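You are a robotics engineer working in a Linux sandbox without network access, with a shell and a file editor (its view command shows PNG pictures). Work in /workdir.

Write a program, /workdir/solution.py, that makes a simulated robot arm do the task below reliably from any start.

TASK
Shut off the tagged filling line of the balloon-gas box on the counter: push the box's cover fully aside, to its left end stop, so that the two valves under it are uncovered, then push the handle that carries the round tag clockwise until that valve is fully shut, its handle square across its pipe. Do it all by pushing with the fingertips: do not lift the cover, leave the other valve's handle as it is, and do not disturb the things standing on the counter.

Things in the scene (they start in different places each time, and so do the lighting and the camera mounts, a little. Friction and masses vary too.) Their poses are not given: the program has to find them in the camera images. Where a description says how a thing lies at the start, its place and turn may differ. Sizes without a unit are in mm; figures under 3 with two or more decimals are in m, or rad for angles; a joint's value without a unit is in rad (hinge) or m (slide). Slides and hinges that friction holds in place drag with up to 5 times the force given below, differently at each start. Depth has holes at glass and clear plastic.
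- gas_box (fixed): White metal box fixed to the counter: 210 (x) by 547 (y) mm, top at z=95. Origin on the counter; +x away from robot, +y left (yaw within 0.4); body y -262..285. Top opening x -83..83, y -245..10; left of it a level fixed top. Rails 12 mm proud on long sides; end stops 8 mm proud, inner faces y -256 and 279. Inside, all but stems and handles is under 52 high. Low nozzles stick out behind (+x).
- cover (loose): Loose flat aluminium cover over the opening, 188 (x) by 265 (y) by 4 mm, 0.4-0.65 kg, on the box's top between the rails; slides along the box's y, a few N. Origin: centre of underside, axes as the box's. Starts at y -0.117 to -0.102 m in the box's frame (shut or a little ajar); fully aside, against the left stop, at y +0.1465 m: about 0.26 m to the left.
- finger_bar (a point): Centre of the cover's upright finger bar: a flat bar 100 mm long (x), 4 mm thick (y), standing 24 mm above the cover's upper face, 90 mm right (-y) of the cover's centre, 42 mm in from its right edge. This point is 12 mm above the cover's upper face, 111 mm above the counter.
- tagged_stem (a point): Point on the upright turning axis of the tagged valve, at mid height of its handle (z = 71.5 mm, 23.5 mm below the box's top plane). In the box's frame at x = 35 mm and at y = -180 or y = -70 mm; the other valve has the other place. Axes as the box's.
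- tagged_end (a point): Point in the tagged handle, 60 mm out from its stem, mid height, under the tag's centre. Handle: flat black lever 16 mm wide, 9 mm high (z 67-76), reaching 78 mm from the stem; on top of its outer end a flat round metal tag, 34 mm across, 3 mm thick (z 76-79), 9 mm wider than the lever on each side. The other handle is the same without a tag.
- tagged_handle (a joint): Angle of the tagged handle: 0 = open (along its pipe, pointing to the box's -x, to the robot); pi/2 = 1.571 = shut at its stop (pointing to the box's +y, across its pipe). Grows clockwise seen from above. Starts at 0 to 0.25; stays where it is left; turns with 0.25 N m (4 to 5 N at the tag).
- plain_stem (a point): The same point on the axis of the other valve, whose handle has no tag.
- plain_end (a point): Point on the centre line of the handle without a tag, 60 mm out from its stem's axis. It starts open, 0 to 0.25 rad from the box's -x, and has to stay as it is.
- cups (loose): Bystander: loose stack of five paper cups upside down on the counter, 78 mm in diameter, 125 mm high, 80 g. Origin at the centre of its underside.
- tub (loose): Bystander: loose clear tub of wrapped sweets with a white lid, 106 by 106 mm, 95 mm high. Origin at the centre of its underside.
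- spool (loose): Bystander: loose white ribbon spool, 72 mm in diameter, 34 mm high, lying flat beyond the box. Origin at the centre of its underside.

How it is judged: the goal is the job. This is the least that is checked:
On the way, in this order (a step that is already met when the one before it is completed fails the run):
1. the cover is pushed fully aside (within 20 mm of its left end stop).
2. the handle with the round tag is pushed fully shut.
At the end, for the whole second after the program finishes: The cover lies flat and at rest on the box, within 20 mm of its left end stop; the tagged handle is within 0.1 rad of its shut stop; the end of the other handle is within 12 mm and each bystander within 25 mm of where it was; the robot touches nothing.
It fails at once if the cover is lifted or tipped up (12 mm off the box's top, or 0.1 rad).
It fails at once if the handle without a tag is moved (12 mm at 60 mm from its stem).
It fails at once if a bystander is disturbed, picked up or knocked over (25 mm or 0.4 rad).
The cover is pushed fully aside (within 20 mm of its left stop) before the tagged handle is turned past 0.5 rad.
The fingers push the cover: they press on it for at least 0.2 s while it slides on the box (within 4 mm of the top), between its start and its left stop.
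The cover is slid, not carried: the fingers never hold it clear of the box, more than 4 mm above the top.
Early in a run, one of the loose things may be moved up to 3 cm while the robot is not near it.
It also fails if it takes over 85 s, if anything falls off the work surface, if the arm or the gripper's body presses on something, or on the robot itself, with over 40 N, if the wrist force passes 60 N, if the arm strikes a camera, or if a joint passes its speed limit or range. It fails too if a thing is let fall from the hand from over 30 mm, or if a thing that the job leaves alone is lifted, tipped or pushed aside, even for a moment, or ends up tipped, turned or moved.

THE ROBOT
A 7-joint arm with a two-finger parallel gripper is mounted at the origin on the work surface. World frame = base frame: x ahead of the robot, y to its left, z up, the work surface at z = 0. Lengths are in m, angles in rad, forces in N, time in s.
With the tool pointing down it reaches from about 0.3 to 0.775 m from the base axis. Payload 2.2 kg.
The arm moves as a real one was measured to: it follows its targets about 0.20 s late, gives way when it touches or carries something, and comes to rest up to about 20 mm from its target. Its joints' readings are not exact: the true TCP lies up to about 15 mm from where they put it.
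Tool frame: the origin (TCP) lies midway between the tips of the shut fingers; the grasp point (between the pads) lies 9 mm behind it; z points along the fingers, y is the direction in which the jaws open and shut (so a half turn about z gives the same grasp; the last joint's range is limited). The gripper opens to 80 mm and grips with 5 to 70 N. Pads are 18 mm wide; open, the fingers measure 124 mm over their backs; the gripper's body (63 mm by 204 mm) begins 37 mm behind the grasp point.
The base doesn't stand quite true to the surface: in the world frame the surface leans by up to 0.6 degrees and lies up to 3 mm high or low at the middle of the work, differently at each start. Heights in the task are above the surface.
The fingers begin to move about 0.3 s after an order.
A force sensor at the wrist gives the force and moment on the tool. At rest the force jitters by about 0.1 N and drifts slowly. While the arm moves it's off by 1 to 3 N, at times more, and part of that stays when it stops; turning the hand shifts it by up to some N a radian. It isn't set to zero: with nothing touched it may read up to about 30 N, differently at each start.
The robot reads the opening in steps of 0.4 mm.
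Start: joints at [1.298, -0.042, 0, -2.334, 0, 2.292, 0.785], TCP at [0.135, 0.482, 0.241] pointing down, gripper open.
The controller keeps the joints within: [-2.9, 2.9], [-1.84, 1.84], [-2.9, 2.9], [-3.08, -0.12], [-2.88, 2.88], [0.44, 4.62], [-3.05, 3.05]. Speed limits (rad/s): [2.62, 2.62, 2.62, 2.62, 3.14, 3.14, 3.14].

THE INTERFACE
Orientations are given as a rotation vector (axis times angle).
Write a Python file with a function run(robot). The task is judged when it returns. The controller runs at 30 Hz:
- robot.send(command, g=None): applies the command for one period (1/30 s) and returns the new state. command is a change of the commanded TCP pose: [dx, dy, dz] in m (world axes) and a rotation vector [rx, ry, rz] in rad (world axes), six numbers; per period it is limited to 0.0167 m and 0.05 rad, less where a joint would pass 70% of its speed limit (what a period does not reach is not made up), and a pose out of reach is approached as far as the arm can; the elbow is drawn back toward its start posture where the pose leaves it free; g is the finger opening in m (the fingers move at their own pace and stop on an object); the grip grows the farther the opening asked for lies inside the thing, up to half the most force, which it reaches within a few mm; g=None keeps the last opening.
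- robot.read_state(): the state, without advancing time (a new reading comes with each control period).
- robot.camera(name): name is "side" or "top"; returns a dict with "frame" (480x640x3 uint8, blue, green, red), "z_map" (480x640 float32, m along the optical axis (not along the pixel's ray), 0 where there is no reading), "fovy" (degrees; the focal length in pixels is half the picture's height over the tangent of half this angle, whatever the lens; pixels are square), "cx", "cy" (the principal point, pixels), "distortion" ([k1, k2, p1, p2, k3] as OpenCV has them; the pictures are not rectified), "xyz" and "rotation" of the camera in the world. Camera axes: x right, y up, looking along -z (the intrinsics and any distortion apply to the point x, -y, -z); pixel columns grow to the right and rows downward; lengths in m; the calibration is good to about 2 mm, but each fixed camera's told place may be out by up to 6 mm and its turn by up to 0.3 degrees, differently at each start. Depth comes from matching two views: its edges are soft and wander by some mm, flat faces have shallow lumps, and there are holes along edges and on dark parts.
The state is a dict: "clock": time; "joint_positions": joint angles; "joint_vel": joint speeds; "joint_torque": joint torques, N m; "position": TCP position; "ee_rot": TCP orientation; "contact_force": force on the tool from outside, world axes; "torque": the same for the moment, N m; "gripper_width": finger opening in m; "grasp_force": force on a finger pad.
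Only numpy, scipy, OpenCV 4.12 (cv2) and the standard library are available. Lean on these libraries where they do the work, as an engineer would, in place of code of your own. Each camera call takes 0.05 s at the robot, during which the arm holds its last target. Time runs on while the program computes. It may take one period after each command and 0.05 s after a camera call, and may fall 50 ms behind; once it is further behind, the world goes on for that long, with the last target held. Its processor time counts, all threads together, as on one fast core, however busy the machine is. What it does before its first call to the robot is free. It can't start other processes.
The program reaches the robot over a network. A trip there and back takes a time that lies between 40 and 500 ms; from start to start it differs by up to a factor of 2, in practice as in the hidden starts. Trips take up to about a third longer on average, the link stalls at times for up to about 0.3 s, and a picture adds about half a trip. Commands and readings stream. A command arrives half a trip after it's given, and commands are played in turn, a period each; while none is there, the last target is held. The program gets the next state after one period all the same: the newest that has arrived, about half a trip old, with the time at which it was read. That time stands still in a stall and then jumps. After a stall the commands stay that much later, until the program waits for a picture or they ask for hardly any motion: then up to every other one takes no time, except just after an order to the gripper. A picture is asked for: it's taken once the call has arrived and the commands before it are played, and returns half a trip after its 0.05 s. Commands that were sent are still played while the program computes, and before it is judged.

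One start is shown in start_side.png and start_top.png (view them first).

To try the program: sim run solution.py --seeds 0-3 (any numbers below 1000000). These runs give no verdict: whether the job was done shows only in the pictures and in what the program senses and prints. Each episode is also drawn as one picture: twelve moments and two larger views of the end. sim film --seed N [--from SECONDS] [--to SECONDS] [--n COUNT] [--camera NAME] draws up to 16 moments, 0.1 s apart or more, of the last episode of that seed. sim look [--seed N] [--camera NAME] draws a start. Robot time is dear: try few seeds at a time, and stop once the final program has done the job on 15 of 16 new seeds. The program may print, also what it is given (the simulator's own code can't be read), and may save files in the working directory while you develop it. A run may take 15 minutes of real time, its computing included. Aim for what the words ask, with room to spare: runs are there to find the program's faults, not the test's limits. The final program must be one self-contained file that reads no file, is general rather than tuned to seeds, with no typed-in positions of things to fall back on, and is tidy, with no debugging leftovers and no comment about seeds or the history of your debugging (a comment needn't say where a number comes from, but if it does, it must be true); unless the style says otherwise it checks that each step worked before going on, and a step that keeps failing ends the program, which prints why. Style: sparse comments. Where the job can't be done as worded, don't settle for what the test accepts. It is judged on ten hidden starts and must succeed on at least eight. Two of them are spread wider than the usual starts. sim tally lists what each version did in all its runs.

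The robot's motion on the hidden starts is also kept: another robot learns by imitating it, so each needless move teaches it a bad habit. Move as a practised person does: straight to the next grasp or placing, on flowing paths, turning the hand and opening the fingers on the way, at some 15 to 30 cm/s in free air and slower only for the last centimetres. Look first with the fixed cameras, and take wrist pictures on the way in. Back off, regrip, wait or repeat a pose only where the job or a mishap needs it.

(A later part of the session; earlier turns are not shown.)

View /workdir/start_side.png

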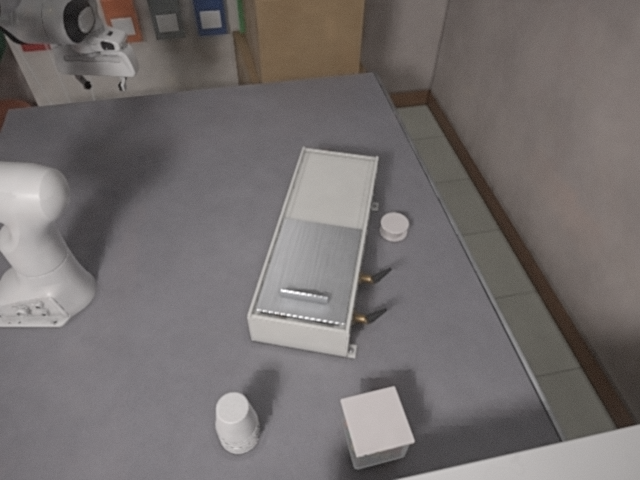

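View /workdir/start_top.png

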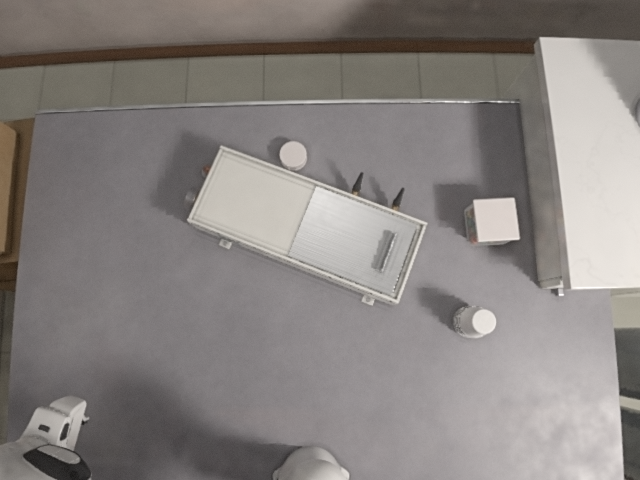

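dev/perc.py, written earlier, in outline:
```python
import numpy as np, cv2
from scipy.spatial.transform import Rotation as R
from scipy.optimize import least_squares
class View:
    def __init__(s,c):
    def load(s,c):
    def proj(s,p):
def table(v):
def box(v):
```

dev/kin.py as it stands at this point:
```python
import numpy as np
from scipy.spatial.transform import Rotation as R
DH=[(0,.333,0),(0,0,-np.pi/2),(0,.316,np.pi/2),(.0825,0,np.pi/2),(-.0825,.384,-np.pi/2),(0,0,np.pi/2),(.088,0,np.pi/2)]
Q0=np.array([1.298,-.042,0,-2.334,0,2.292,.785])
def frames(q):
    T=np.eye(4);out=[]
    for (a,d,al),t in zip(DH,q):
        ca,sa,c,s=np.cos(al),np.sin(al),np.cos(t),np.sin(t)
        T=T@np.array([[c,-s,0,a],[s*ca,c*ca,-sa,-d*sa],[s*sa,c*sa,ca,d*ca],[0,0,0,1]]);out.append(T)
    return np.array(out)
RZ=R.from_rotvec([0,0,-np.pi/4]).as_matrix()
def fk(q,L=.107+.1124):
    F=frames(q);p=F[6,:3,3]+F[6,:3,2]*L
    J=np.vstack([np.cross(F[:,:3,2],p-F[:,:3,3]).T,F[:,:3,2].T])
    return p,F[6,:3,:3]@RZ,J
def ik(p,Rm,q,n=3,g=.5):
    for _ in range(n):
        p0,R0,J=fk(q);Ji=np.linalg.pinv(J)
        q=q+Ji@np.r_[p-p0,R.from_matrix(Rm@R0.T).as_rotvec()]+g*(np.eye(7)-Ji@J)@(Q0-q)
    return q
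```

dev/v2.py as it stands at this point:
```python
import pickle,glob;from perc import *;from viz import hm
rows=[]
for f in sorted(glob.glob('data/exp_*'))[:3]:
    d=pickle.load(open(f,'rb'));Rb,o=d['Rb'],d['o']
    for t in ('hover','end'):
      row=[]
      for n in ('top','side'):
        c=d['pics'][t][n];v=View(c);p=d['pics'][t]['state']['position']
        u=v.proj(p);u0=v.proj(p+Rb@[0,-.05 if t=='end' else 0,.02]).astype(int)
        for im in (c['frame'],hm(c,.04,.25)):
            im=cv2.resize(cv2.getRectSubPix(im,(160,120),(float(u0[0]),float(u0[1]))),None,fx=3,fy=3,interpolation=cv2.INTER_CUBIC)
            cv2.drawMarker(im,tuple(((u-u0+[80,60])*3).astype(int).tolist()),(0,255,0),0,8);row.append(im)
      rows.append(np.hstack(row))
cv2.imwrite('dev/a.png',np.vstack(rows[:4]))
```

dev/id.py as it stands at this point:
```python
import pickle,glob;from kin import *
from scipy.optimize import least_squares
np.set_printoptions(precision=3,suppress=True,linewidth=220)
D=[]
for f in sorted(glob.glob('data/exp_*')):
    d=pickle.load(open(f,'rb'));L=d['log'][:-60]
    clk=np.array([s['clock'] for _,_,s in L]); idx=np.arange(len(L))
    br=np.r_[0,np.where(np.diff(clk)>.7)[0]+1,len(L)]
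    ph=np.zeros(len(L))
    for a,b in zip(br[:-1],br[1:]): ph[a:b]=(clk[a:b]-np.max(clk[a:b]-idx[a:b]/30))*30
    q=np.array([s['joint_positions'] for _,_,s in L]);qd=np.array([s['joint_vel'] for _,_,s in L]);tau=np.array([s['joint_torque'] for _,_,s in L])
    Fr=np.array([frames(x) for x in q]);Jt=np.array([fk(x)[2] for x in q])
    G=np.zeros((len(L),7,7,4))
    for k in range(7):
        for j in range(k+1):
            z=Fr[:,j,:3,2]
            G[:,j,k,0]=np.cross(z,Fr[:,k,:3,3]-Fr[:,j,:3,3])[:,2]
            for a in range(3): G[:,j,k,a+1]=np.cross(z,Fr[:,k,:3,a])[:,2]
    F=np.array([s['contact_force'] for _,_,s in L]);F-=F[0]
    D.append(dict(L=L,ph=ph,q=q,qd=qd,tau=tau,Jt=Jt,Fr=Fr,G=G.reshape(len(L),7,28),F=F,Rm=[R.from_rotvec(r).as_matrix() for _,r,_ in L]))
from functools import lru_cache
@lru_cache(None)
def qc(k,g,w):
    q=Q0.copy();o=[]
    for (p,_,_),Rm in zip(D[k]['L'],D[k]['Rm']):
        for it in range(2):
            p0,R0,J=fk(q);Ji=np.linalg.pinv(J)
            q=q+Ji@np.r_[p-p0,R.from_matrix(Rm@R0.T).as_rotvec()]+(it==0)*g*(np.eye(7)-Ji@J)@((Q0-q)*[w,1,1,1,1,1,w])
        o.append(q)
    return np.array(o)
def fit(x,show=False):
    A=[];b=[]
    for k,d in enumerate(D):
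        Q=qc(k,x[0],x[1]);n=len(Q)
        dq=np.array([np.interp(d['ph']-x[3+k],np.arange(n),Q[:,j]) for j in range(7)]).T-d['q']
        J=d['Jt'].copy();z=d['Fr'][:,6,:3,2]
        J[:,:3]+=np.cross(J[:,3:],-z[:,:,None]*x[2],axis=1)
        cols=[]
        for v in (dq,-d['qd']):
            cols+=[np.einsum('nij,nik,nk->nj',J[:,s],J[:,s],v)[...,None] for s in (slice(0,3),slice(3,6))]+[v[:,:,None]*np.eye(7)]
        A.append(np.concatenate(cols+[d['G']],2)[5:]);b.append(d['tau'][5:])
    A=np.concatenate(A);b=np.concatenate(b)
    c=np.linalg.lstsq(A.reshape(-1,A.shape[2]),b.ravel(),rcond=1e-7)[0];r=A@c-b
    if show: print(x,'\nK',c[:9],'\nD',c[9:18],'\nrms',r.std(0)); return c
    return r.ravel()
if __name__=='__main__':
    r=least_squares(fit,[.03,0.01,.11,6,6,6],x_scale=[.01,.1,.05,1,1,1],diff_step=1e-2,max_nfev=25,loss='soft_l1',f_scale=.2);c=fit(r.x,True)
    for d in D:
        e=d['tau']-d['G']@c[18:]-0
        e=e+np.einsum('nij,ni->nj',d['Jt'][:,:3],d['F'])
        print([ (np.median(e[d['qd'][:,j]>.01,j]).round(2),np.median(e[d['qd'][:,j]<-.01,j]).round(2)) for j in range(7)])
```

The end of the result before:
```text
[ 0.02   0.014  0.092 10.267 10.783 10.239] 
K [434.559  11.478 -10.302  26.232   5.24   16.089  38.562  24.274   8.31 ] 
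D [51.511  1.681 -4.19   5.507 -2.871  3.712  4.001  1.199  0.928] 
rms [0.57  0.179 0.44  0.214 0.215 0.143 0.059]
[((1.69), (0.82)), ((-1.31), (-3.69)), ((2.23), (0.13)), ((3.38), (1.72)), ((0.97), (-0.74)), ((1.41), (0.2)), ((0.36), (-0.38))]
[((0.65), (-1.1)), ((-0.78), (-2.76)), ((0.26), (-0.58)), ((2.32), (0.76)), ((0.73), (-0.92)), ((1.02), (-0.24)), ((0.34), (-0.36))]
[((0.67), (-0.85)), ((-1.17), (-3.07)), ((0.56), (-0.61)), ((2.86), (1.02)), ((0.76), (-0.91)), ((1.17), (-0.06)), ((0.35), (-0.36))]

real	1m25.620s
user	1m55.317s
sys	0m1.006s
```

```bash
cd /workdir; cat > dev/v3.py <<'E'
import pickle,glob;from perc import *
np.set_printoptions(precision=1,suppress=True,linewidth=220)
rows=[]
for f in sorted(glob.glob('data/exp_*'))[:3]:
    d=pickle.load(open(f,'rb'));row=[]
    for n in ('top','side'):
        v=View(d['pics']['start'][n]);Rb,o,_,_=box(v);v.load(d['pics']['end'][n])
        row.append(ortho(v,Rb,o,.078,res=.0006,xr=(-.12,.12),yr=(-.28,.08)))
    B=((v.P-o)@Rb)[v.ok]
    w=B[(abs(B[:,0])<.08)&(abs(B[:,1]+.262)<.03)&(B[:,2]>.025)&(B[:,2]<.075)]
    print(f,'wall',np.percentile(w[:,1],[10,50,90])*1e3)
    for t in ('hover','touch'):
        v.load(d['pics'][t]['side']);s=d['pics'][t]['state'];Rt=R.from_rotvec(s['ee_rot']).as_matrix()
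        T=((v.P-s['position'])@Rt)[v.ok]
        print(t,(s['position']-o)@Rb*1e3,[ round(np.median(T[(abs(T[:,1])<.07)&(abs(T[:,0]+.03)<.035)&(abs(-T[:,2]-z)<.005),0])*1e3,1) for z in np.arange(.04,.14,.01)])
    s=d['pics']['hover']['state'];Rt=R.from_rotvec(s['ee_rot']).as_matrix();v.load(d['pics']['hover']['side'])
    a,b=np.meshgrid(np.arange(-.06,.06,.0003)[:400],np.arange(-.08,.04,.0003)[:400])
    uv=v.proj(np.dstack([0*a-.009,a,b])@Rt.T+s['position']).astype(np.float32)
    row.append(cv2.remap(v.im,uv[...,0],uv[...,1],cv2.INTER_CUBIC))
    h=min(r.shape[0] for r in row);rows.append(np.hstack([r[:h] for r in row]))
cv2.imwrite('dev/a.png',np.vstack(rows))
E
python3 dev/v3.py | sed 's/np.float64//g'
```

View /workdir/dev/a.png

```text
data/exp_579_229.pkl wall [-274.2 -271.2 -268.7]
hover [  -8.7 -227.8  165.3] [(-13.4), (-14.8), (-14.1), (-13.3), (-13.5), (-16.4), (-16.5), (-15.6), (-27.5), (-29.4)]
touch [  -4.3 -229.7  112.4] [(-11.4), (-13.8), (-14.5), (-14.9), (-14.9), (-17.1), (-15.5), (-11.1), (-29.1), (-30.2)]
data/exp_582_135.pkl wall [-270.1 -267.4 -264.7]
hover [  -0.5 -235.1  150.8] [(-7.5), (-12.9), (-14.7), (-14.4), (-12.9), (-13.1), (-15.2), (-16.8), (-16.1), (-28.9)]
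touch [   5.9 -234.8  100.5] [(-5.6), (-10.5), (-12.7), (-12.8), (-12.2), (-12.4), (-14.4), (-14.9), (-13.9), (-28.0)]
data/exp_607_89.pkl wall [-274.2 -270.  -266.6]
hover [   4.3 -237.7  158.2] [(-11.5), (-15.0), (-16.5), (-16.5), (-16.6), (-18.1), (-21.6), (-24.0), (-31.7), (-34.6)]
touch [   9.7 -237.5  105.6] [(-10.6), (-13.4), (-15.4), (-15.9), (-16.2), (-18.3), (-21.8), (-23.4), (-29.8), (-33.6)]
```

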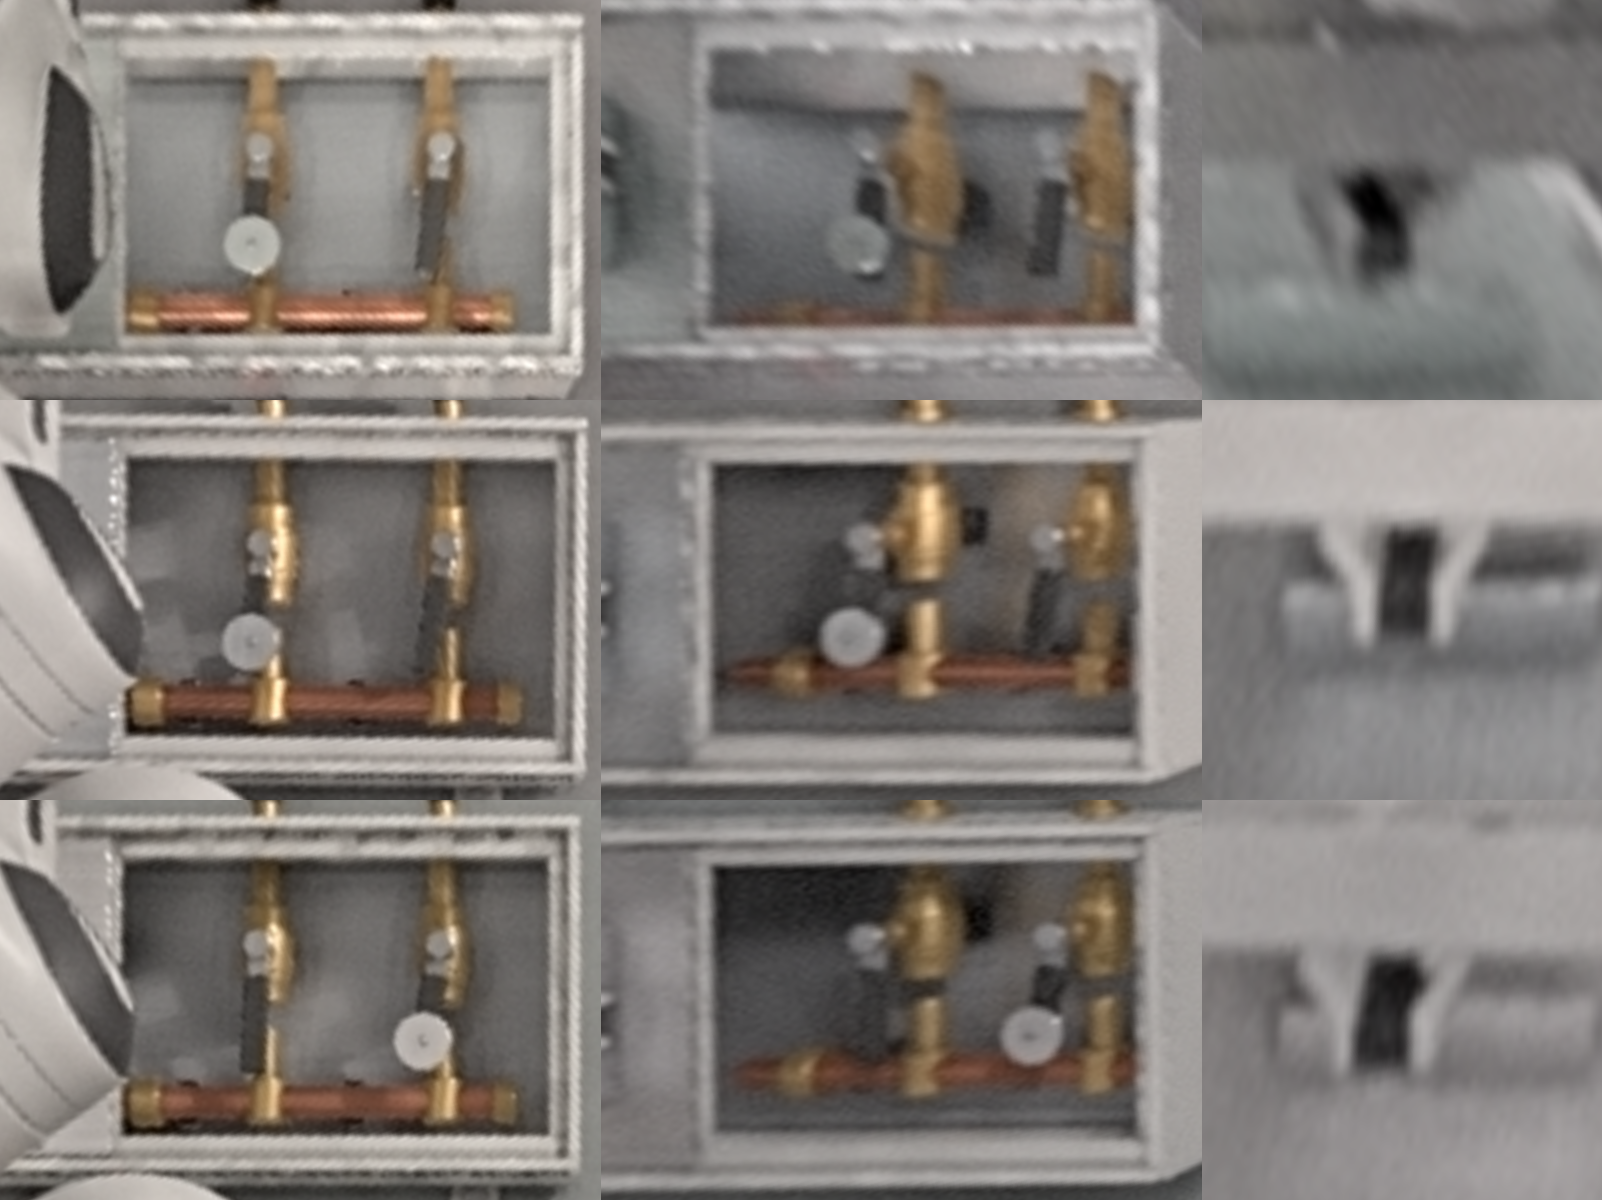

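```bash
cd /workdir; cat > dev/id2.py <<'E'
import pickle,glob;from kin import *
from scipy.optimize import least_squares
np.set_printoptions(precision=2,suppress=True,linewidth=220)
# quasi-static check in task space: meas - cmd = C F + G(bias - friction)
S=[]
for f in sorted(glob.glob('data/exp_*')):
    d=pickle.load(open(f,'rb'));L=d['log'][:-60]
    F=np.array([s['contact_force'] for _,_,s in L]);F=F-F[130:200].mean(0)
    Q=np.array([s['joint_positions'] for _,_,s in L]);V=np.array([s['joint_vel'] for _,_,s in L])
    z=np.zeros(7)
    for i in range(1,len(L)):
        z=np.where(abs(V[i])>.004,np.sign(V[i]),z)
        if i<125 or i%3: continue
        if np.linalg.norm(L[i][0]-L[i-20][0])>.0145: continue
        p,r,_=L[i-13];s=L[i][2]
        e=np.r_[s['position']-p,(R.from_rotvec(s['ee_rot'])*R.from_rotvec(r).inv()).as_rotvec()]
        _,Rm,J=fk(Q[i]);S.append((J,Rm[:,2],F[i],z.copy(),e,abs(V[i])>.004))
J,Z,F,SG,E,MV=[np.array(x) for x in zip(*S)];print(len(J),MV.mean(0))
KQ=np.array([40,30,50,25,35,25,10.]);TF=np.array([.85,1.05,.6,.85,.83,.62,.36])
def G(x):
    Jf=J.copy();Jf[:,:3]+=np.cross(J[:,3:],-Z[:,:,None]*x[2],axis=1)
    K=np.einsum('nij,i,nik->njk',Jf,np.repeat(x[:2],3),Jf)+np.diag(KQ*x[3])
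    return J@np.linalg.inv(K)
def res(x):
    t=np.einsum('nij,ni->nj',J[:,:3],F+x[5:8])-x[4]*TF*SG
    return ((np.einsum('nij,nj->ni',G(x),t)-E)*[1e3,1e3,1e3,100,100,30]).ravel()
for x0 in ([400,15,.11,1,1,0,0,-3],):
    print(res(np.array(x0,float)).reshape(-1,6).std(0))
    r=least_squares(res,x0,x_scale=[100,5,.05,.3,.3,1,1,1],loss='soft_l1');print(r.x,res(r.x).reshape(-1,6).std(0),res(r.x).reshape(-1,6).mean(0))
    print((G(r.x)[-1]@J[-1,:3].T)*1e3, '\n',G(r.x)[-1]*TF*1e3)
E
python3 dev/id2.py
```

```text
362 [0.85 0.51 0.78 0.36 0.59 0.52 0.63]
[2.15 1.48 2.37 0.68 0.78 0.22]
[390.63  18.51   0.09   0.99   1.    -0.15  -0.41  -3.47] [2.08 1.42 2.42 0.69 0.74 0.18] [-0.17  0.15  0.52 -0.93 -0.06 -0.11]
[[ 1.78 -0.13  0.46]
 [-0.13  2.38  0.09]
 [ 0.46  0.09  1.98]
 [ 0.45  2.08  0.37]
 [-4.08 -0.45 -1.9 ]
 [-0.1   0.66  0.01]] 
 [[ -0.28   1.99  -0.22   3.1   -0.28   1.45  -0.11]
 [  1.37   0.41   1.07   0.63   1.3    0.31   0.51]
 [  0.    -3.13  -0.     0.41  -0.    -0.95  -0.01]
 [ -3.32  -0.21   2.67  -0.09  11.75   2.43  -2.82]
 [ -0.68   1.1    0.57   0.26   2.5  -11.09  -0.71]
 [  1.04  -0.01   0.47  -0.02  -4.87   0.1  -11.28]]
```

```bash
cd /workdir; cat > solution.py <<'E'
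"""Slide the gas box's cover aside and push the tagged valve shut with the closed fingertips.

Points are in the box's frame (m) unless said otherwise. The hand's long side stays across
the box, so that it clears the finger bar and whatever stands beside the box.
"""
import cv2
import numpy as np
from scipy.interpolate import CubicSpline
from scipy.optimize import least_squares
from scipy.spatial.transform import Rotation

DT = 1 / 30
X, Y, Z = np.eye(3)

# Box, cover and valves
BOX_WIDTH, BOX_RIGHT, BOX_LEFT = 0.210, -0.262, 0.285
RAIL_X, RAIL_Z = 0.100, 0.107
COVER_Z = 0.099
BAR_OPEN_Y = 0.0565
BAR_HALF = 0.002
STEMS = np.array([[0.035, -0.180], [0.035, -0.070]])
TAG_ARM, TAG_RADIUS, TAG_Z = 0.060, 0.017, 0.079
SHUT = np.pi / 2

# Hand
TOOL_IN_BOX = np.array([[0.0, 1, 0], [1, 0, 0], [0, 0, -1]])
TIP_HALF = np.array([0.0145, 0.009])
PALM_FACE = 0.018

# Arm: modified DH parameters, and its impedance as fitted to logged motion
DH = [(0, 0.333, 0), (0, 0, -np.pi / 2), (0, 0.316, np.pi / 2), (0.0825, 0, np.pi / 2),
      (-0.0825, 0.384, -np.pi / 2), (0, 0, np.pi / 2), (0.088, 0, np.pi / 2)]
FLANGE, TCP = 0.107, 0.2194
START_JOINTS = [1.298, -0.042, 0, -2.334, 0, 2.292, 0.785]
FLANGE_STIFFNESS = np.diag([400.0, 400, 400, 17, 17, 17])
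JOINT_STIFFNESS = np.diag([40.0, 30, 50, 25, 35, 25, 10])
JOINT_FRICTION = np.array([0.85, 1.05, 0.6, 0.85, 0.83, 0.62, 0.36])
SAG_FORCE = np.array([0, 0, -3.5])

# Plan
ENTRY_Y = -0.236
HOVER_Z = 0.158
BAR_PUSH_Z = 0.109
VALVE_PUSH_Z = 0.069  # below the tag, with the gripper's body still above the rails
CLEAR_Z = 0.150
COVER_PRESS = 4.5
TRIES = 3


class Failure(Exception):
    pass


def unit(v):
    return v / np.linalg.norm(v, axis=-1, keepdims=True)


def ease(u):
    u = np.clip(u, 0, 1)
    return u * u * (3 - 2 * u)


class Frame:
    def __init__(self, rot, origin):
        self.rot, self.origin = rot, origin

    def to_world(self, p):
        return np.asarray(p) @ self.rot.T + self.origin

    def to_local(self, p):
        return (p - self.origin) @ self.rot

    def moved(self, shift=(0, 0, 0), turn=(0, 0, 0)):
        return Frame(self.rot @ Rotation.from_rotvec(turn).as_matrix(), self.to_world(shift))


# ---------------------------------------------------------------- seeing

class Camera:
    """A fixed camera and the box's pose as it sees it, so that its mounting error cancels."""

    def __init__(self, robot, name):
        self.robot, self.name = robot, name
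        shot = robot.camera(name)
        rows, cols = shot["z_map"].shape
        self.focal = rows / 2 / np.tan(np.radians(shot["fovy"]) / 2)
        self.matrix = np.array([[self.focal, 0, shot["cx"]], [0, self.focal, shot["cy"]], [0, 0, 1]])
        self.distortion = np.asarray(shot["distortion"], float)
        self.pose = Frame(Rotation.from_rotvec(shot["rotation"]).as_matrix() * [1, -1, -1],
                          np.asarray(shot["xyz"], float))
        pixels = np.dstack(np.meshgrid(np.arange(float(cols)), np.arange(float(rows))))
        rays = cv2.undistortPoints(pixels.reshape(-1, 1, 2), self.matrix, self.distortion)
        self.rays = np.dstack([rays.reshape(rows, cols, 2), np.ones((rows, cols))]) @ self.pose.rot.T
        self.load(shot)
        self.box = self.align_to_rails(self.outline_box())

    def load(self, shot):
        # The darkest channel tells grey and white parts from brass and copper.
        self.grey = shot["frame"].min(axis=2).astype(np.float32)
        self.valid = shot["z_map"] > 0
        self.cloud = self.rays * shot["z_map"][..., None] + self.pose.origin

    def look(self):
        self.load(self.robot.camera(self.name))

    def points(self, frame):
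        return frame.to_local(self.cloud[self.valid])

    def sample(self, frame, x, y, z):
        """Brightness at a two-dimensional grid of points."""
        grid = np.stack(np.broadcast_arrays(x, y, z), axis=-1)
        local = self.pose.to_local(frame.to_world(grid.reshape(-1, 3)))
        pixels = cv2.projectPoints(local, np.zeros(3), np.zeros(3), self.matrix, self.distortion)[0]
        pixels = pixels.reshape(*grid.shape[:2], 2).astype(np.float32)
        return cv2.remap(self.grey, pixels, None, cv2.INTER_LINEAR)

    def outline_box(self):
        near = self.cloud[::5, ::5][self.valid[::5, ::5]]
        near = near[(abs(near[:, 2]) < 0.035) & (np.hypot(near[:, 0], near[:, 1]) < 0.85) & (near[:, 0] > 0.2)]
        plane = least_squares(lambda c: near[:, :2] @ c[:2] + c[2] - near[:, 2], np.zeros(3),
                              loss="cauchy", f_scale=0.003).x
        height = self.cloud[..., 2] - self.cloud[..., :2] @ plane[:2] - plane[2]
        level = self.valid & (height > 0.085) & (height < 0.13)
        mask = level.astype(np.uint8)
        for operation in (cv2.MORPH_CLOSE, cv2.MORPH_OPEN):
            mask = cv2.morphologyEx(mask, operation, np.ones((5, 5), np.uint8))
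        _, labels, stats, _ = cv2.connectedComponentsWithStats(mask)
        for label in np.flatnonzero(stats[1:, cv2.CC_STAT_AREA] > 2000) + 1:
            top = self.cloud[(labels == label) & level][:, :2].astype(np.float32)
            centre, (width, length), angle = cv2.minAreaRect(top)
            if width > length:
                width, length, angle = length, width, angle + 90
            if abs(width - BOX_WIDTH) < 0.04 and abs(length - (BOX_LEFT - BOX_RIGHT)) < 0.06:
                yaw = np.radians((angle + 90) % 180 - 90)
                up = unit(np.array([-plane[0], -plane[1], 1]))
                left = unit(np.cross(up, [np.cos(yaw), np.sin(yaw), 0]))
                middle = np.array([*centre, plane @ [*centre, 1] + COVER_Z])
                frame = Frame(np.column_stack([np.cross(left, up), left, up]), middle)
                return frame.moved([0, -(BOX_LEFT + BOX_RIGHT) / 2, -COVER_Z])
        raise Failure(f"the {self.name} camera does not show the box")

    def align_to_rails(self, box):
        """Correct x and yaw on the two rails, which show as bright lines."""
        across = np.arange(-20, 21) * 0.001
        along = np.linspace(-0.24, 0.24, 80)
        ridge = 0
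        for rail in (-RAIL_X, RAIL_X):
            strip = self.sample(box, rail + across, along[:, None], RAIL_Z)
            ridge = ridge + 2 * strip[:, 8:-8] - strip[:, :-16] - strip[:, 16:]
        right, left = (across[8:-8][half.mean(axis=0).argmax()] for half in np.split(ridge, 2))
        return box.moved([(right + left) / 2, 0, 0], [0, 0, (right - left) / 0.24])

    def align_to_end_wall(self):
        p = self.points(self.box)
        wall = p[(abs(p[:, 0]) < 0.08) & (abs(p[:, 1] - BOX_RIGHT) < 0.03) & (abs(p[:, 2] - 0.05) < 0.025), 1]
        if len(wall) < 100:
            raise Failure("the box's right end is hidden")
        self.box = self.box.moved([0, np.median(wall) - BOX_RIGHT, 0])

    def find_fingertips(self, position, rot):
        """The TCP in the box's frame: y from the depth of the palm, x and z from the black pads."""
        hand = Frame(rot @ TOOL_IN_BOX, position)
        p = self.points(hand)
        palm = p[(abs(p[:, 0]) < 0.07) & (abs(p[:, 1] + PALM_FACE) < 0.04) & (abs(p[:, 2] - 0.075) < 0.015), 1]
        if len(palm) < 100:
            return None
        hand = hand.moved([0, np.median(palm) + PALM_FACE, 0])
        mm = np.arange(-55, 56)
        picture = self.sample(hand, mm * 0.001, -TIP_HALF[1], mm[:, None] * 0.001)
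        pads = np.ones((29, 29), np.float32)
        pads[9:, 7:22] = 0
        match = cv2.matchTemplate(picture, cv2.GaussianBlur(pads, (0, 0), 2), cv2.TM_CCOEFF_NORMED)
        _, quality, _, (col, row) = cv2.minMaxLoc(match)
        shift = np.array([mm[col + 14], 0, mm[row + 9]]) * 0.001
        if quality < 0.5 or np.linalg.norm(shift) > 0.035:
            return None
        return self.box.to_local(hand.to_world(shift))

    def find_tag(self, stem, angles):
        """Contrast (relative) and handle angle of the best disc on the tag's circle about a stem."""
        spokes = np.linspace(0, 2 * np.pi, 20, endpoint=False)
        angle, arm = (g.reshape(-1, 1) for g in np.meshgrid(angles, TAG_ARM + np.arange(-6, 7, 2) * 0.001))
        x, y = stem[0] - arm * np.cos(angle), stem[1] + arm * np.sin(angle)
        inside, outside = (self.sample(self.box, x + r * np.cos(spokes), y + r * np.sin(spokes), TAG_Z)
                           for r in (TAG_RADIUS - 0.004, TAG_RADIUS + 0.004))
        steps = np.sort((inside - outside) / (inside + outside + 20), axis=1)
        contrast = steps[:, :14].mean(axis=1)
        return contrast.max(), angle[contrast.argmax(), 0]

    def find_bar(self):
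        """The finger bar's y, as the highest ridge along the middle of the box."""
        p = self.points(self.box)
        p = p[(abs(p[:, 0]) < 0.04) & (abs(p[:, 1]) < 0.24) & (abs(p[:, 2] - 0.115) < 0.02)]
        return np.median(p[np.argsort(p[:, 2])[-60:], 1])


# ---------------------------------------------------------------- moving

def kinematics(joints):
    """TCP position and rotation, and the Jacobians at the TCP and at the flange."""
    link, axes, origins = np.eye(4), [], []
    for (a, d, alpha), q in zip(DH, joints):
        ca, sa, c, s = np.cos(alpha), np.sin(alpha), np.cos(q), np.sin(q)
        link = link @ [[c, -s, 0, a], [s * ca, c * ca, -sa, -d * sa], [s * sa, c * sa, ca, d * ca], [0, 0, 0, 1]]
        axes.append(link[:3, 2])
        origins.append(link[:3, 3])
    tcp, flange = (origins[-1] + reach * axes[-1] for reach in (TCP, FLANGE))
    jacobians = [np.hstack([np.cross(axes, p - origins), axes]).T for p in (tcp, flange)]
    return tcp, Rotation.from_matrix(link[:3, :3]) * Rotation.from_rotvec(-np.pi / 4 * Z), *jacobians


class Path:
    """A polyline by arc length, continued straight on past its end."""

    def __init__(self, points):
        self.points = np.asarray(points)
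        self.s = np.r_[0, np.cumsum(np.linalg.norm(np.diff(self.points, axis=0), axis=1))]
        self.tangents = unit(np.gradient(self.points, self.s, axis=0))
        self.length = self.s[-1]

    @classmethod
    def rounded(cls, corners, radius):
        """Straight runs through the corners, each bend rounded over the given distance."""
        corners = np.asarray(corners, float)
        points, u = [corners[:1]], np.linspace(0, 1, 25)[:, None]
        for before, corner, after in zip(corners, corners[1:], corners[2:]):
            a, b = (corner + unit(end - corner) * min(radius, 0.49 * np.linalg.norm(end - corner))
                    for end in (before, after))
            points.append((1 - u) ** 2 * a + 2 * u * (1 - u) * corner + u ** 2 * b)
        coarse = cls(np.vstack(points + [corners[-1:]]))
        return cls([coarse.at(s) for s in np.linspace(0, coarse.length, 300)])

    def tangent(self, s):
        return unit(np.array([np.interp(s, self.s, c) for c in self.tangents.T]))

    def at(self, s):
        return np.array([np.interp(s, self.s, c) for c in self.points.T]) + max(s - self.length, 0) * self.tangents[-1]

    def locate(self, p):
        i = np.linalg.norm(self.points - p, axis=1).argmin()
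        return self.s[i] + (p - self.points[i]) @ self.tangents[i]

    def pace(self, limit, final=0.0):
        """Distance reached in each period, under a speed limit given per point."""
        speed = np.broadcast_to(limit, self.s.shape).astype(float)
        bend = np.linalg.norm(np.gradient(self.tangents, self.s, axis=0), axis=1)
        speed = np.minimum(speed, np.sqrt(0.4 / (bend + 1e-6)))
        speed[0], speed[-1] = 0, final
        gaps = abs(self.s - self.s[:, None])
        speed = np.sqrt((speed ** 2 + 2 * 0.35 * gaps).min(axis=1))
        times = np.r_[0, np.cumsum(2 * np.diff(self.s) / (speed[1:] + speed[:-1]))]
        return np.interp(np.arange(DT, times[-1] + DT, DT), times, self.s)


class Arm:
    """Moves the soft arm in the box's frame, leading its target by the give that is expected."""

    def __init__(self, robot, box, delay):
        self.robot, self.box = robot, box
        self.lag = round(delay / DT)
        self.state = robot.read_state()
        self.target, self.target_rot, _, _ = kinematics(START_JOINTS)
        self.wanted = [self.state["position"]]
        self.wanted_rot = Rotation.from_rotvec(self.state["ee_rot"])
        self.slip = np.zeros(7)
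        self.trim = np.zeros(3)
        self.load = np.zeros(3)
        self.tare()

    @property
    def position(self):
        return self.box.to_local(self.state["position"])

    @property
    def goal(self):
        return self.box.to_local(self.wanted[-1])

    @property
    def force(self):
        """Force that the fingers exert."""
        return (self.no_load - self.state["contact_force"]) @ self.box.rot

    def tare(self):
        self.no_load = self.state["contact_force"]

    def step(self, point, load=(0, 0, 0), rot=None):
        """One period toward a point at which the fingers are to exert a load."""
        point = self.box.to_world(point)
        rot = self.wanted_rot if rot is None else rot
        self.load = np.asarray(load, float)
        _, _, jacobian, at_flange = kinematics(self.state["joint_positions"])
        give = jacobian @ np.linalg.inv(at_flange.T @ FLANGE_STIFFNESS @ at_flange + JOINT_STIFFNESS)
        twist = np.r_[point - self.wanted[-1], (rot * self.wanted_rot.inv()).as_rotvec()]
        self.slip = np.clip(self.slip + np.linalg.pinv(jacobian) @ twist / 0.003, -1, 1)
        lead = give @ (JOINT_FRICTION * self.slip + jacobian[:3].T @ (self.box.rot @ self.load - SAG_FORCE))

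        shift = point + lead[:3] + self.trim - self.target
        turn = (Rotation.from_rotvec(lead[3:]) * rot * self.target_rot.inv()).as_rotvec()
        shift *= min(1, 0.015 / (np.linalg.norm(shift) + 1e-9))
        turn *= min(1, 0.02 / (np.linalg.norm(turn) + 1e-9))
        self.state = self.robot.send(np.r_[shift, turn], 0.0)
        self.target = self.target + shift
        self.target_rot = Rotation.from_rotvec(turn) * self.target_rot
        self.wanted.append(point)
        self.wanted_rot = rot

    def correct_drift(self, axes=(1, 1, 1)):
        """Integrate the distance from the recent path; that needs no exact delay."""
        recent = np.array(self.wanted[-self.lag - 10:])
        if np.linalg.norm(recent[-1] - recent[0]) > 0.1:
            return
        dense = CubicSpline(np.arange(len(recent) + 1), np.vstack([recent, recent[-1]]))
        errors = dense(np.arange(0, len(recent), 0.2)) - self.state["position"]
        error = errors[np.linalg.norm(errors, axis=1).argmin()]
        self.trim = np.clip(self.trim + self.box.rot @ (error @ self.box.rot * axes) * DT, -0.012, 0.012)

    def travel(self, path, speed, rot=None):
        """Follow a path in free air; False if the fingers meet something."""
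        first = self.wanted_rot
        turn = np.zeros(3) if rot is None else (rot * first.inv()).as_rotvec()
        for s in path.pace(speed):
            self.step(path.at(s), rot=Rotation.from_rotvec(turn * ease(s / path.length / 0.9)) * first)
            self.correct_drift()
            if np.linalg.norm(self.force) > 15:
                return False
        return True

    def push(self, path, speed, creep, stop, press=None):
        """Push along a path until a hard stop is felt near the distance `stop`.

        The distance by which the hand falls behind is spent as force along the path where the
        hand really is. Returns whether the stop was felt, and the points passed.
        """
        plan = list(path.pace(speed, creep))
        plan += list(path.length + creep * DT * np.arange(1, round(0.14 / creep / DT)))
        behind, trace, felt = 0.0, [], False
        for i, distance in enumerate(plan):
            reached = path.locate(self.position)
            behind += 0.25 * (max(plan[max(i - self.lag, 0)] - reached, 0) - behind)
            s = max(distance - behind, 0)
            point, ahead = path.at(s), path.tangent(s)
            down = press(point) if press else 0
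            self.step(point, 480 * behind * ahead - down * Z)
            if not down:
                self.correct_drift(Z if s > 0.25 * path.length else (1, 1, 1))

            reached = path.locate(self.position)
            force = self.force @ path.tangent(reached)
            trace.append((self.state["clock"], reached, force, *self.position))
            times, distances, forces = np.array(trace)[:, :3].T
            if reached > stop - 0.015:
                sliding = np.median(forces[(distances > 0.5 * stop) & (distances < stop - 0.008)].tolist() or [0])
                stalled = reached - np.interp(times[-1] - 0.25, times, distances) < 0.002
                felt = stalled and force > sliding + 6
            if felt or np.linalg.norm(self.force) > 40 or reached > stop + 0.02:
                break
        return felt, np.array(trace)[:, 3:]

    def relax(self, shift):
        start, end, load = self.goal, self.position + shift, self.load
        for u in ease(np.linspace(0, 1, 11)[1:]):
            self.step(start + u * (end - start), (1 - u) * load)


# ---------------------------------------------------------------- the job

def approach(arm, side):
    """Go above the cover's right end and tie the arm's readings to the box as seen."""
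    hover = np.array([0, ENTRY_Y, HOVER_Z])
    path = Path.rounded([arm.goal, hover + 0.03 * Z, hover], 0.1)
    if not arm.travel(path, 0.28, Rotation.from_matrix(arm.box.rot @ TOOL_IN_BOX)):
        raise Failure("the hand met something on its way to the box")
    for _ in range(TRIES):
        side.look()
        state = arm.state = arm.robot.read_state()
        seen = side.find_fingertips(state["position"], Rotation.from_rotvec(state["ee_rot"]).as_matrix())
        if seen is not None and np.linalg.norm(state["joint_vel"]) < 1.0:
            arm.box = arm.box.moved(arm.position - seen)
            return
    raise Failure("the fingertips are not to be seen")


def slide_cover(arm):
    """Push the bar to the end stop. The fingertips ride on the cover and so gauge its height."""
    end_y = BAR_OPEN_Y - BAR_HALF - TIP_HALF[1]
    path = Path.rounded([arm.goal, [0, ENTRY_Y, BAR_PUSH_Z], [0, -0.17, BAR_PUSH_Z],
                         [0, -0.12, COVER_Z], [0, end_y, COVER_Z]], 0.018)
    speed = np.interp(path.points[:, 1], [-0.2, -0.17, end_y - 0.04, end_y - 0.012], [0.07, 0.16, 0.16, 0.03])
    arm.tare()
    felt, passed = arm.push(path, speed, 0.03, path.length, lambda p: COVER_PRESS * ease((p[1] + 0.17) / 0.05))
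    arm.relax([0, -0.001, 0.001])
    if felt:
        riding = passed[(passed[:, 1] > -0.1) & (passed[:, 1] < end_y - 0.005)]
        slope, height = np.polyfit(riding[:, 1], riding[:, 2], 1)
        slope = np.clip(slope, -0.02, 0.02)
        arm.box = arm.box.moved([0, 0, height - COVER_Z], [slope, 0, 0])
    return felt


def open_cover(arm):
    for _ in range(TRIES):
        if slide_cover(arm):
            return
        here = arm.goal
        arm.travel(Path.rounded([here, here + [0, -0.012, 0.005], [0, here[1] - 0.02, HOVER_Z],
                                 [0, ENTRY_Y, HOVER_Z]], 0.03), 0.2)
    raise Failure("the cover does not reach its end stop")


def find_tagged_valve(cameras):
    """The stem and the angle of the handle that carries the tag."""
    for camera in cameras * 2:
        camera.look()
        found = [camera.find_tag(stem, np.arange(-0.15, 0.4, 0.025)) for stem in STEMS]
        plain, tagged = np.argsort([contrast for contrast, _ in found])
        if found[tagged][0] > 0.03 and found[tagged][0] > found[plain][0] + 0.04:
            return STEMS[tagged], np.clip(found[tagged][1], 0, 0.25)
    raise Failure("cannot tell which handle has the tag")


def turn_handle(arm, stem, angle):
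    """Go down behind the tag, sweep it round to its stop and draw back; True if the stop was felt."""
    angles = np.linspace(angle, SHUT, 120)[:, None]
    outward = np.hstack([-np.cos(angles), np.sin(angles)])
    ahead = np.hstack([np.sin(angles), np.cos(angles)])
    # The fingers' leading corner bears a little inside the tag's centre, so it cannot slip off the end.
    arc = stem + (TAG_ARM - 0.005) * outward - TAG_RADIUS * ahead - TIP_HALF
    run_up = arc[0] - np.linspace(0.013, 0.001, 13)[:, None] * ahead[0]
    arc = np.vstack([run_up, arc, arc[-1] + 0.002 * ahead[-1]])
    sweep = Path(np.column_stack([arc, np.full(len(arc), VALVE_PUSH_Z)]))

    here, entry = arm.goal, sweep.at(0)
    corners = [here, [*entry[:2], 0.125], entry]
    if here[2] < 0.125:
        corners.insert(1, [here[0], here[1] - 0.025, 0.125])
    path = Path.rounded(corners, 0.03)
    felt = arm.travel(path, np.where(path.s > path.length - 0.025, 0.06, 0.22))
    if felt:
        arm.tare()
        felt, _ = arm.push(sweep, 0.045, 0.03, sweep.length)
    arm.relax(-0.002 * unit(arm.load + 1e-9 * Z))
    here = arm.goal
    back = here - 0.008 * sweep.tangent(sweep.locate(here))
    arm.travel(Path.rounded([here, back + 0.004 * Z, [*back[:2], CLEAR_Z]], 0.01), 0.2)
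    return felt


def shut_valve(arm, side, stem, angle):
    for _ in range(TRIES):
        felt = turn_handle(arm, stem, angle)
        side.look()
        contrast, seen = side.find_tag(stem, np.arange(-0.1, SHUT + 0.2, 0.015))
        if contrast < 0.02:
            if felt:
                return
        elif seen > SHUT - (0.1 if felt else 0.03):
            return
        else:
            angle = max(seen, 0)
    raise Failure("the tagged handle does not reach its stop")


def run(robot):
    try:
        before = robot.read_state()["clock"]
        top, side = Camera(robot, "top"), Camera(robot, "side")
        side.align_to_end_wall()
        arm = Arm(robot, side.box, 0.25 + 0.3 * (robot.read_state()["clock"] - before))
        approach(arm, side)
        open_cover(arm)
        shut_valve(arm, side, *find_tagged_valve([side, top]))
        if abs(side.find_bar() - BAR_OPEN_Y) > 0.02:
            raise Failure("the cover is no longer at its end stop")
        print("done: the cover is aside and the tagged valve is shut")
    except Failure as failure:
        print(f"stopped: {failure}")
E
cat > dev/tp.py <<'E'
import sys,pickle,glob,time;sys.path.insert(0,'.')
from solution import *
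np.set_printoptions(precision=1,suppress=True,linewidth=220)
class Rb:
    def camera(s,n): return s.p[n]
rows=[]
for f in sorted(glob.glob('data/start*'))+sorted(glob.glob('data/exp_*')):
    d=pickle.load(open(f,'rb'));r=Rb();r.p=d['pics']['start'] if 'pics' in d else d
    t=time.time();top,side=Camera(r,'top'),Camera(r,'side');side.align_to_end_wall();t=time.time()-t
    print(f,round(t,2),top.box.to_local(side.box.origin)*1e3,np.degrees(Rotation.from_matrix(top.box.rot.T@side.box.rot).as_rotvec()),side.find_bar(),top.find_bar())
    if 'pics' not in d:
        row=[]
        for c in (top,side):
            im=cv2.cvtColor(c.sample(c.box,np.arange(140,-140,-1)[:,None]*1e-3,np.arange(320,-300,-1)*1e-3,.107).astype(np.uint8),cv2.COLOR_GRAY2BGR)
            for x in (40,240):
                for y in (38,300,579): cv2.drawMarker(im,(y,x),(0,0,255),0,12)
            row.append(im)
        rows.append(np.hstack(row));continue
    for k in ('hover','touch','end'):
        r.p=d['pics'][k];side.look();s=r.p['state'];t=time.time()
        q=side.find_fingertips(s['position'],Rotation.from_rotvec(s['ee_rot']).as_matrix())
        print('  ',k,None if q is None else (q*1e3,(q-side.box.to_local(s['position']))*1e3),time.time()-t)
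    top.look()
    for c in (side,top): print('  ',np.array([c.find_tag(st,np.arange(-.15,.4,.025)) for st in STEMS]).ravel()*100,c.find_bar())
cv2.imwrite('dev/a.png',np.vstack(rows))
E
python3 dev/tp.py
```

View /workdir/dev/a.png

```text
data/start0.pkl 0.11 [-2.1 -3.7  3.9] [ 0.1 -0.1  0.2] -0.200521382262684 -0.2015889245911219
data/start1.pkl 0.08 [  5.  -15.  -13.5] [-0.3  0.3 -0.4] -0.20092785850186567 -0.20568957744060445
data/start2.pkl 0.08 [-5.8 -6.2 -5.2] [-0.1  0.2 -0.1] -0.19486099257399989 -0.19442927689652834
data/start3.pkl 0.08 [ 2.4  2.6 -7.3] [-0.2 -0.  -0. ] -0.1998778370247165 -0.20209257098492775
data/start4.pkl 0.08 [-0.7 -4.4  2.5] [ 0. -0.  0.] -0.20146129014445663 -0.20917170895622117
data/start5.pkl 0.08 [-1.  -2.   2.9] [0.1 0.  0.5] -0.20574324352562817 -0.20665046555963174
data/exp_579_229.pkl 0.09 [  5.  -15.  -13.5] [-0.3  0.3 -0.4] -0.20092785850186567 -0.20568957744060445
   hover (array([  -8.4, -215.6,  156.3]), array([-2. ,  4.4, -8.9])) 0.010121345520019531
   touch (array([  -5.1, -218.4,   97.5]), array([ -3.1,   3.5, -14.9])) 0.008888483047485352
   end (array([ -2.5,  46.5, 124.4]), array([-4.1,  3.6, -4. ])) 0.008320093154907227
   [ 0.8 37.5 11.8  2.5] 0.04324960701204798
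   [ 1.2 37.5 21.4 -2.5] 0.2128981437162608
data/exp_582_135.pkl 0.08 [-2.1 -3.7  3.9] [ 0.1 -0.1  0.2] -0.200521382262684 -0.2015889245911219
   hover (array([  -3.9, -227.1,  155.7]), array([0.1, 4.3, 5.1])) 0.009720087051391602
   touch (array([   1.3, -225.7,   99.4]), array([-1.1,  5.4, -0.9])) 0.009209871292114258
   end (array([  0.4,  41.5, 116.2]), array([-2.2, -0.2, -4.9])) 0.009482860565185547
   [ 1.1 37.5 37.5  5. ] 0.039891830151061056
   [ 0.7 37.5 24.2 -2.5] 0.16404608200648396
data/exp_607_89.pkl 0.08 [-5.8 -6.2 -5.2] [-0.1  0.2 -0.1] -0.19486099257399989 -0.19442927689652834
   hover (array([  -6.1, -229. ,  155.2]), array([-6. ,  1.5, -3. ])) 0.009372234344482422
   touch (array([  -1.7, -228.4,  105.7]), array([-7. ,  2. ,  0.1])) 0.008746623992919922
   end (array([ -3.6,  45. , 115.5]), array([ -8.5,  -0.7, -10.6])) 0.008542776107788086
   [ 30.4  12.5   3.  -15. ] 0.04135824074407906
   [32.9  7.5  0.7 27.5] 0.16423449330403941
```

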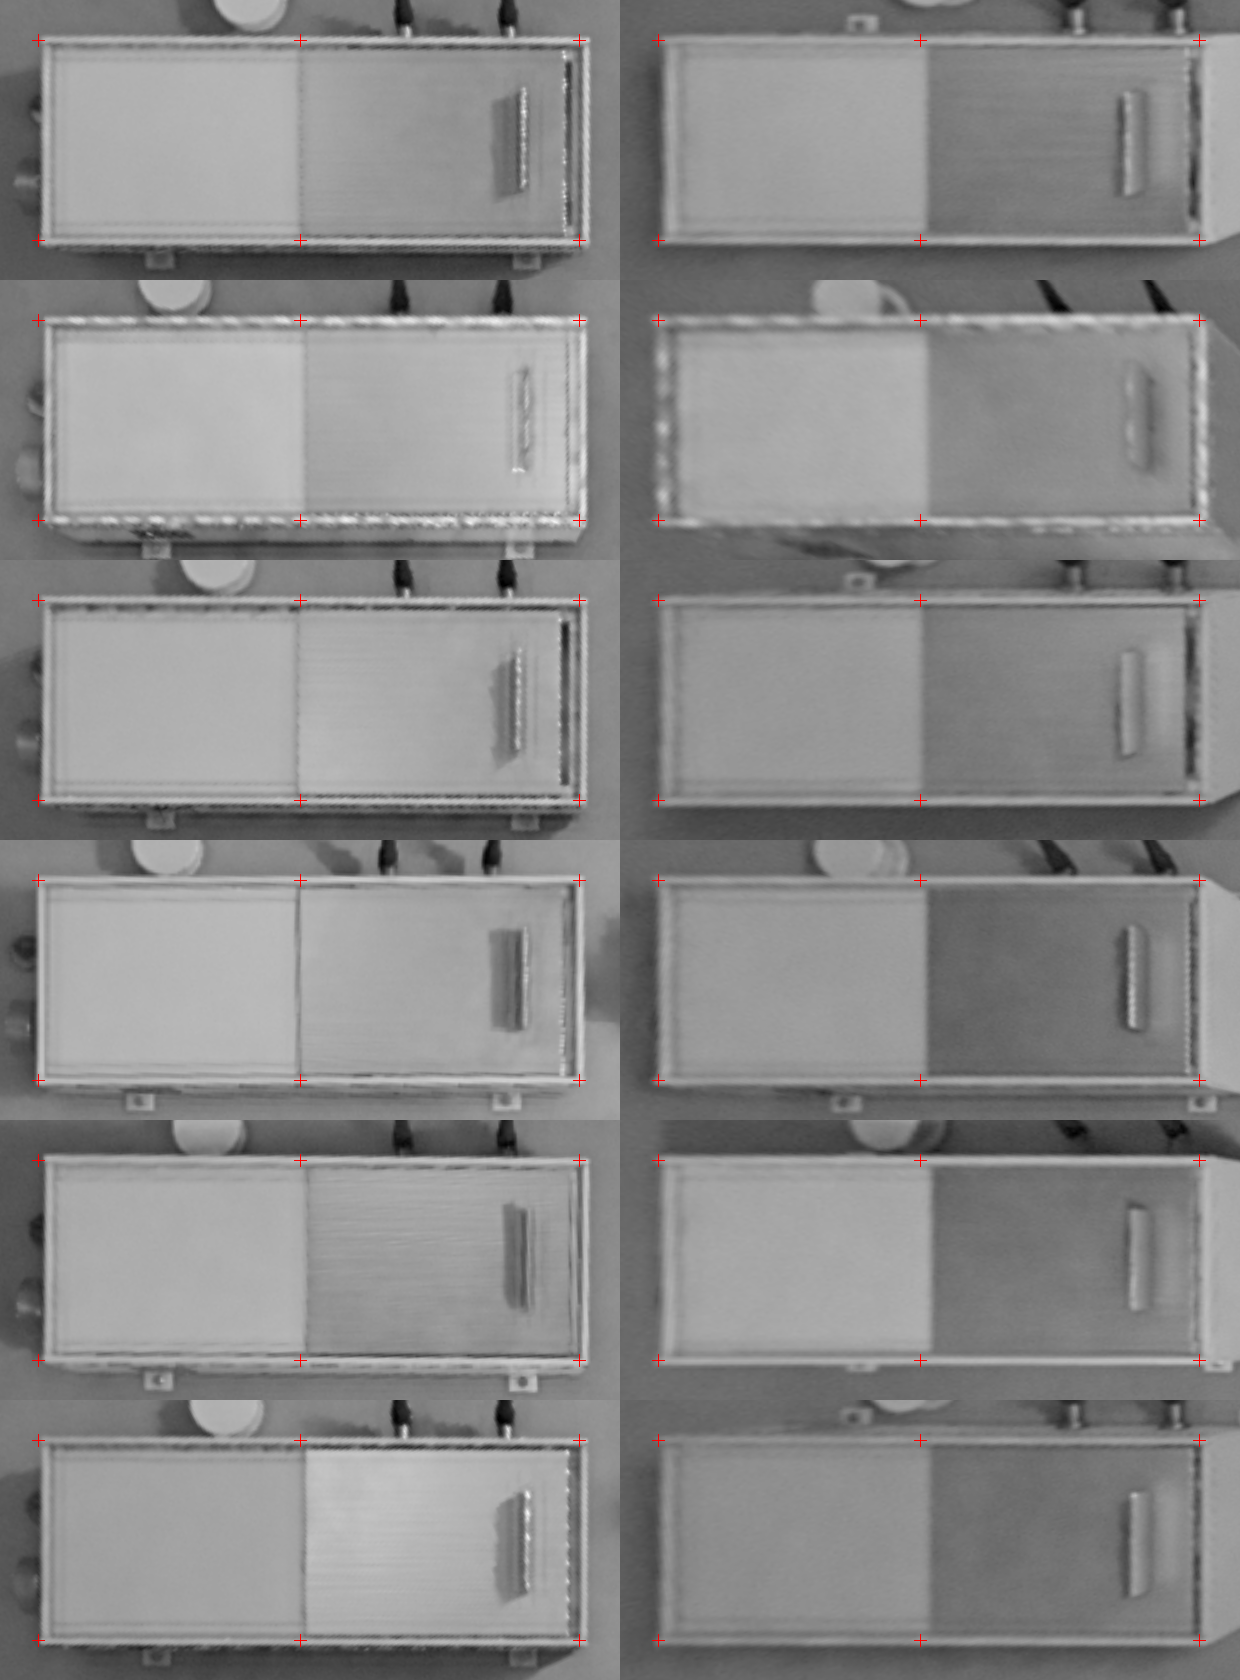

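```bash
cd /workdir; python3 - <<'E'
s=open('solution.py').read()
s=s.replace("PALM_FACE = 0.018\n","PALM_FACE = 0.018\nPAD_EDGE = 0.0045  # the pads' visible lower edge above the TCP\n")
s=s.replace("hand.to_world(shift))","hand.to_world(shift - PAD_EDGE * Z))")
open('solution.py','w').write(s)
E
cat > dev/wrap.py <<'E'
import sys; sys.path.insert(0,'/workdir')
import pickle, numpy as np, solution as S
np.set_printoptions(precision=1,suppress=True)
def run(robot):
    log=[];pics=[];ev=[]
    class Rb:
        def __getattr__(s,k): return getattr(robot,k)
        def camera(s,n):
            c=robot.camera(n);pics.append((n,c,robot.read_state(),len(log)));return c
    st=S.Arm.step
    def step(a,point,load=(0,0,0),rot=None):
        st(a,point,load,rot)
        tilt=S.Rotation.from_matrix(a.box.rot.T@S.Rotation.from_rotvec(a.state['ee_rot']).as_matrix()@S.TOOL_IN_BOX).as_rotvec()
        log.append(np.r_[a.state['clock'],a.goal*1e3,a.position*1e3,a.load,a.force,np.degrees(tilt),a.trim@a.box.rot*1e3])
    S.Arm.step=step
    def spy(o,n):
        f=getattr(o,n)
        def g(*a,**k):
            b=a[0].box if isinstance(a[0],S.Arm) else None
            r=f(*a,**k)
            x='' if b is None or b is a[0].box else f'box shift {b.to_local(a[0].box.origin)*1e3} slope {1e3*(b.rot.T@a[0].box.rot)[2,1]:.1f}'
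            if n=='push':
                L=np.array(log[-len(r[1]):]);h=L[len(L)//4:]
                print(' push',len(log),r[0],'end',L[-1,4:7],'z',h[:,6].min().round(1),h[:,6].max().round(1),'Fmed',np.median(np.linalg.norm(h[:,10:12],axis=1)).round(1),'Fend',L[-1,10:13],'tilt',abs(h[:,13:15]).max(0))
            else: print(n,len(log),np.round(r,3).tolist() if n in('find_tag','find_bar') else r,x)
            return r
        setattr(o,n,g)
    for n in ('approach','slide_cover','turn_handle'): spy(S,n)
    spy(S.Arm,'push');spy(S.Camera,'find_tag');spy(S.Camera,'find_bar')
    S.run(Rb())
    name='run_%.0f_%.0f'%tuple(abs(pics[0][1]['xyz'][:2])*1e4);print(name)
    pickle.dump(dict(log=np.array(log),pics=pics),open(f'/workdir/data/{name}.pkl','wb'))
E
cat > dev/sl.py <<'E'
import pickle,sys,numpy as np
np.set_printoptions(precision=1,suppress=True,linewidth=200,formatter={'float':'{:6.1f}'.format})
L=pickle.load(open(f'data/{sys.argv[1]}.pkl','rb'))['log']
for i in range(int(sys.argv[3]),len(L),int(sys.argv[2])): print(i,'%.2f'%L[i,0],*L[i,1:].reshape(-1,3))
E
sim run dev/wrap.py --seeds 0-1
```

```text
seed 0: ran (22.64 s, 0.17 s of it while the program computed)
  peaks (forces smoothed over 0.04 s; joint_speed as a share of its limit): {'wrist_N': 35.24, 'joint_speed': 0.27}
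  printed:
    approach 108 None box shift [ 6.  -0.6 -1.5] slope 0.0
     push 239 True end [  4.7  43.3 108.7] z 107.7 124.0 Fmed 3.4 Fend [  2.6   9.9 -10.7] tilt [0.5 0.4]
    slide_cover 249 True box shift [0.  0.  9.3] slope 4.9
    find_tag 249 [0.299, 0.125] 
    find_tag 249 [0.033, -0.125] 
     push 368 False end [ -34.5 -175.7   72.4] z 68.8 72.7 Fmed 4.5 Fend [ 27.5   3.7 -60.8] tilt [0.7 0.5]
    turn_handle 409 False 
    find_tag 409 [0.256, 0.44] 
     push 542 False end [  25.5 -128.3   79.1] z 65.4 82.6 Fmed 5.0 Fend [ 5.2 -1.2 -9.2] tilt [0.6 1.2]
    turn_handle 553 False 
    find_tag 553 [0.117, 1.715] 
    find_bar 553 -0.14 
    stopped: the cover is no longer at its end stop
    run_3495_370
seed 1: ran (33.02 s, 0.15 s of it while the program computed)
  peaks (forces smoothed over 0.04 s; joint_speed as a share of its limit): {'wrist_N': 32.91, 'joint_speed': 0.34}
  printed:
    approach 109 None box shift [ 3.  -2.2  7.5] slope -0.0
     push 240 True end [  4.2  44.5 104.8] z 104.8 115.1 Fmed 2.9 Fend [  2.3   9.9 -10. ] tilt [1.3 0.3]
    slide_cover 250 True box shift [-0.   0.   5.8] slope -0.0
    find_tag 250 [0.007, 0.375] 
    find_tag 250 [0.113, 0.05] 
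     push 427 False end [ 26.  -20.5  65.9] z 65.9 83.3 Fmed 7.0 Fend [0.2 0.2 0.7] tilt [0.7 1.3]
    turn_handle 469 False 
    find_tag 469 [0.134, 0.62] 
     push 620 False end [ 26.2 -23.5  76.4] z 68.8 82.7 Fmed 5.0 Fend [ 0.1 -1.4 -0.2] tilt [0.2 0.7]
    turn_handle 660 False 
    find_tag 660 [0.115, 0.755] 
     push 807 False end [ 26.5 -21.8  78.6] z 68.8 83.1 Fmed 3.6 Fend [ 0.6 -0.2 -1.1] tilt [0.1 0.8]
    turn_handle 842 False 
    find_tag 842 [0.093, 0.86] 
    stopped: the tagged handle does not reach its stop
    run_3420_190
seed 0 drawn, picture: /workdir/pics/film_11_0.png
seed 1 drawn, picture: /workdir/pics/film_11_1.png
2 run
```

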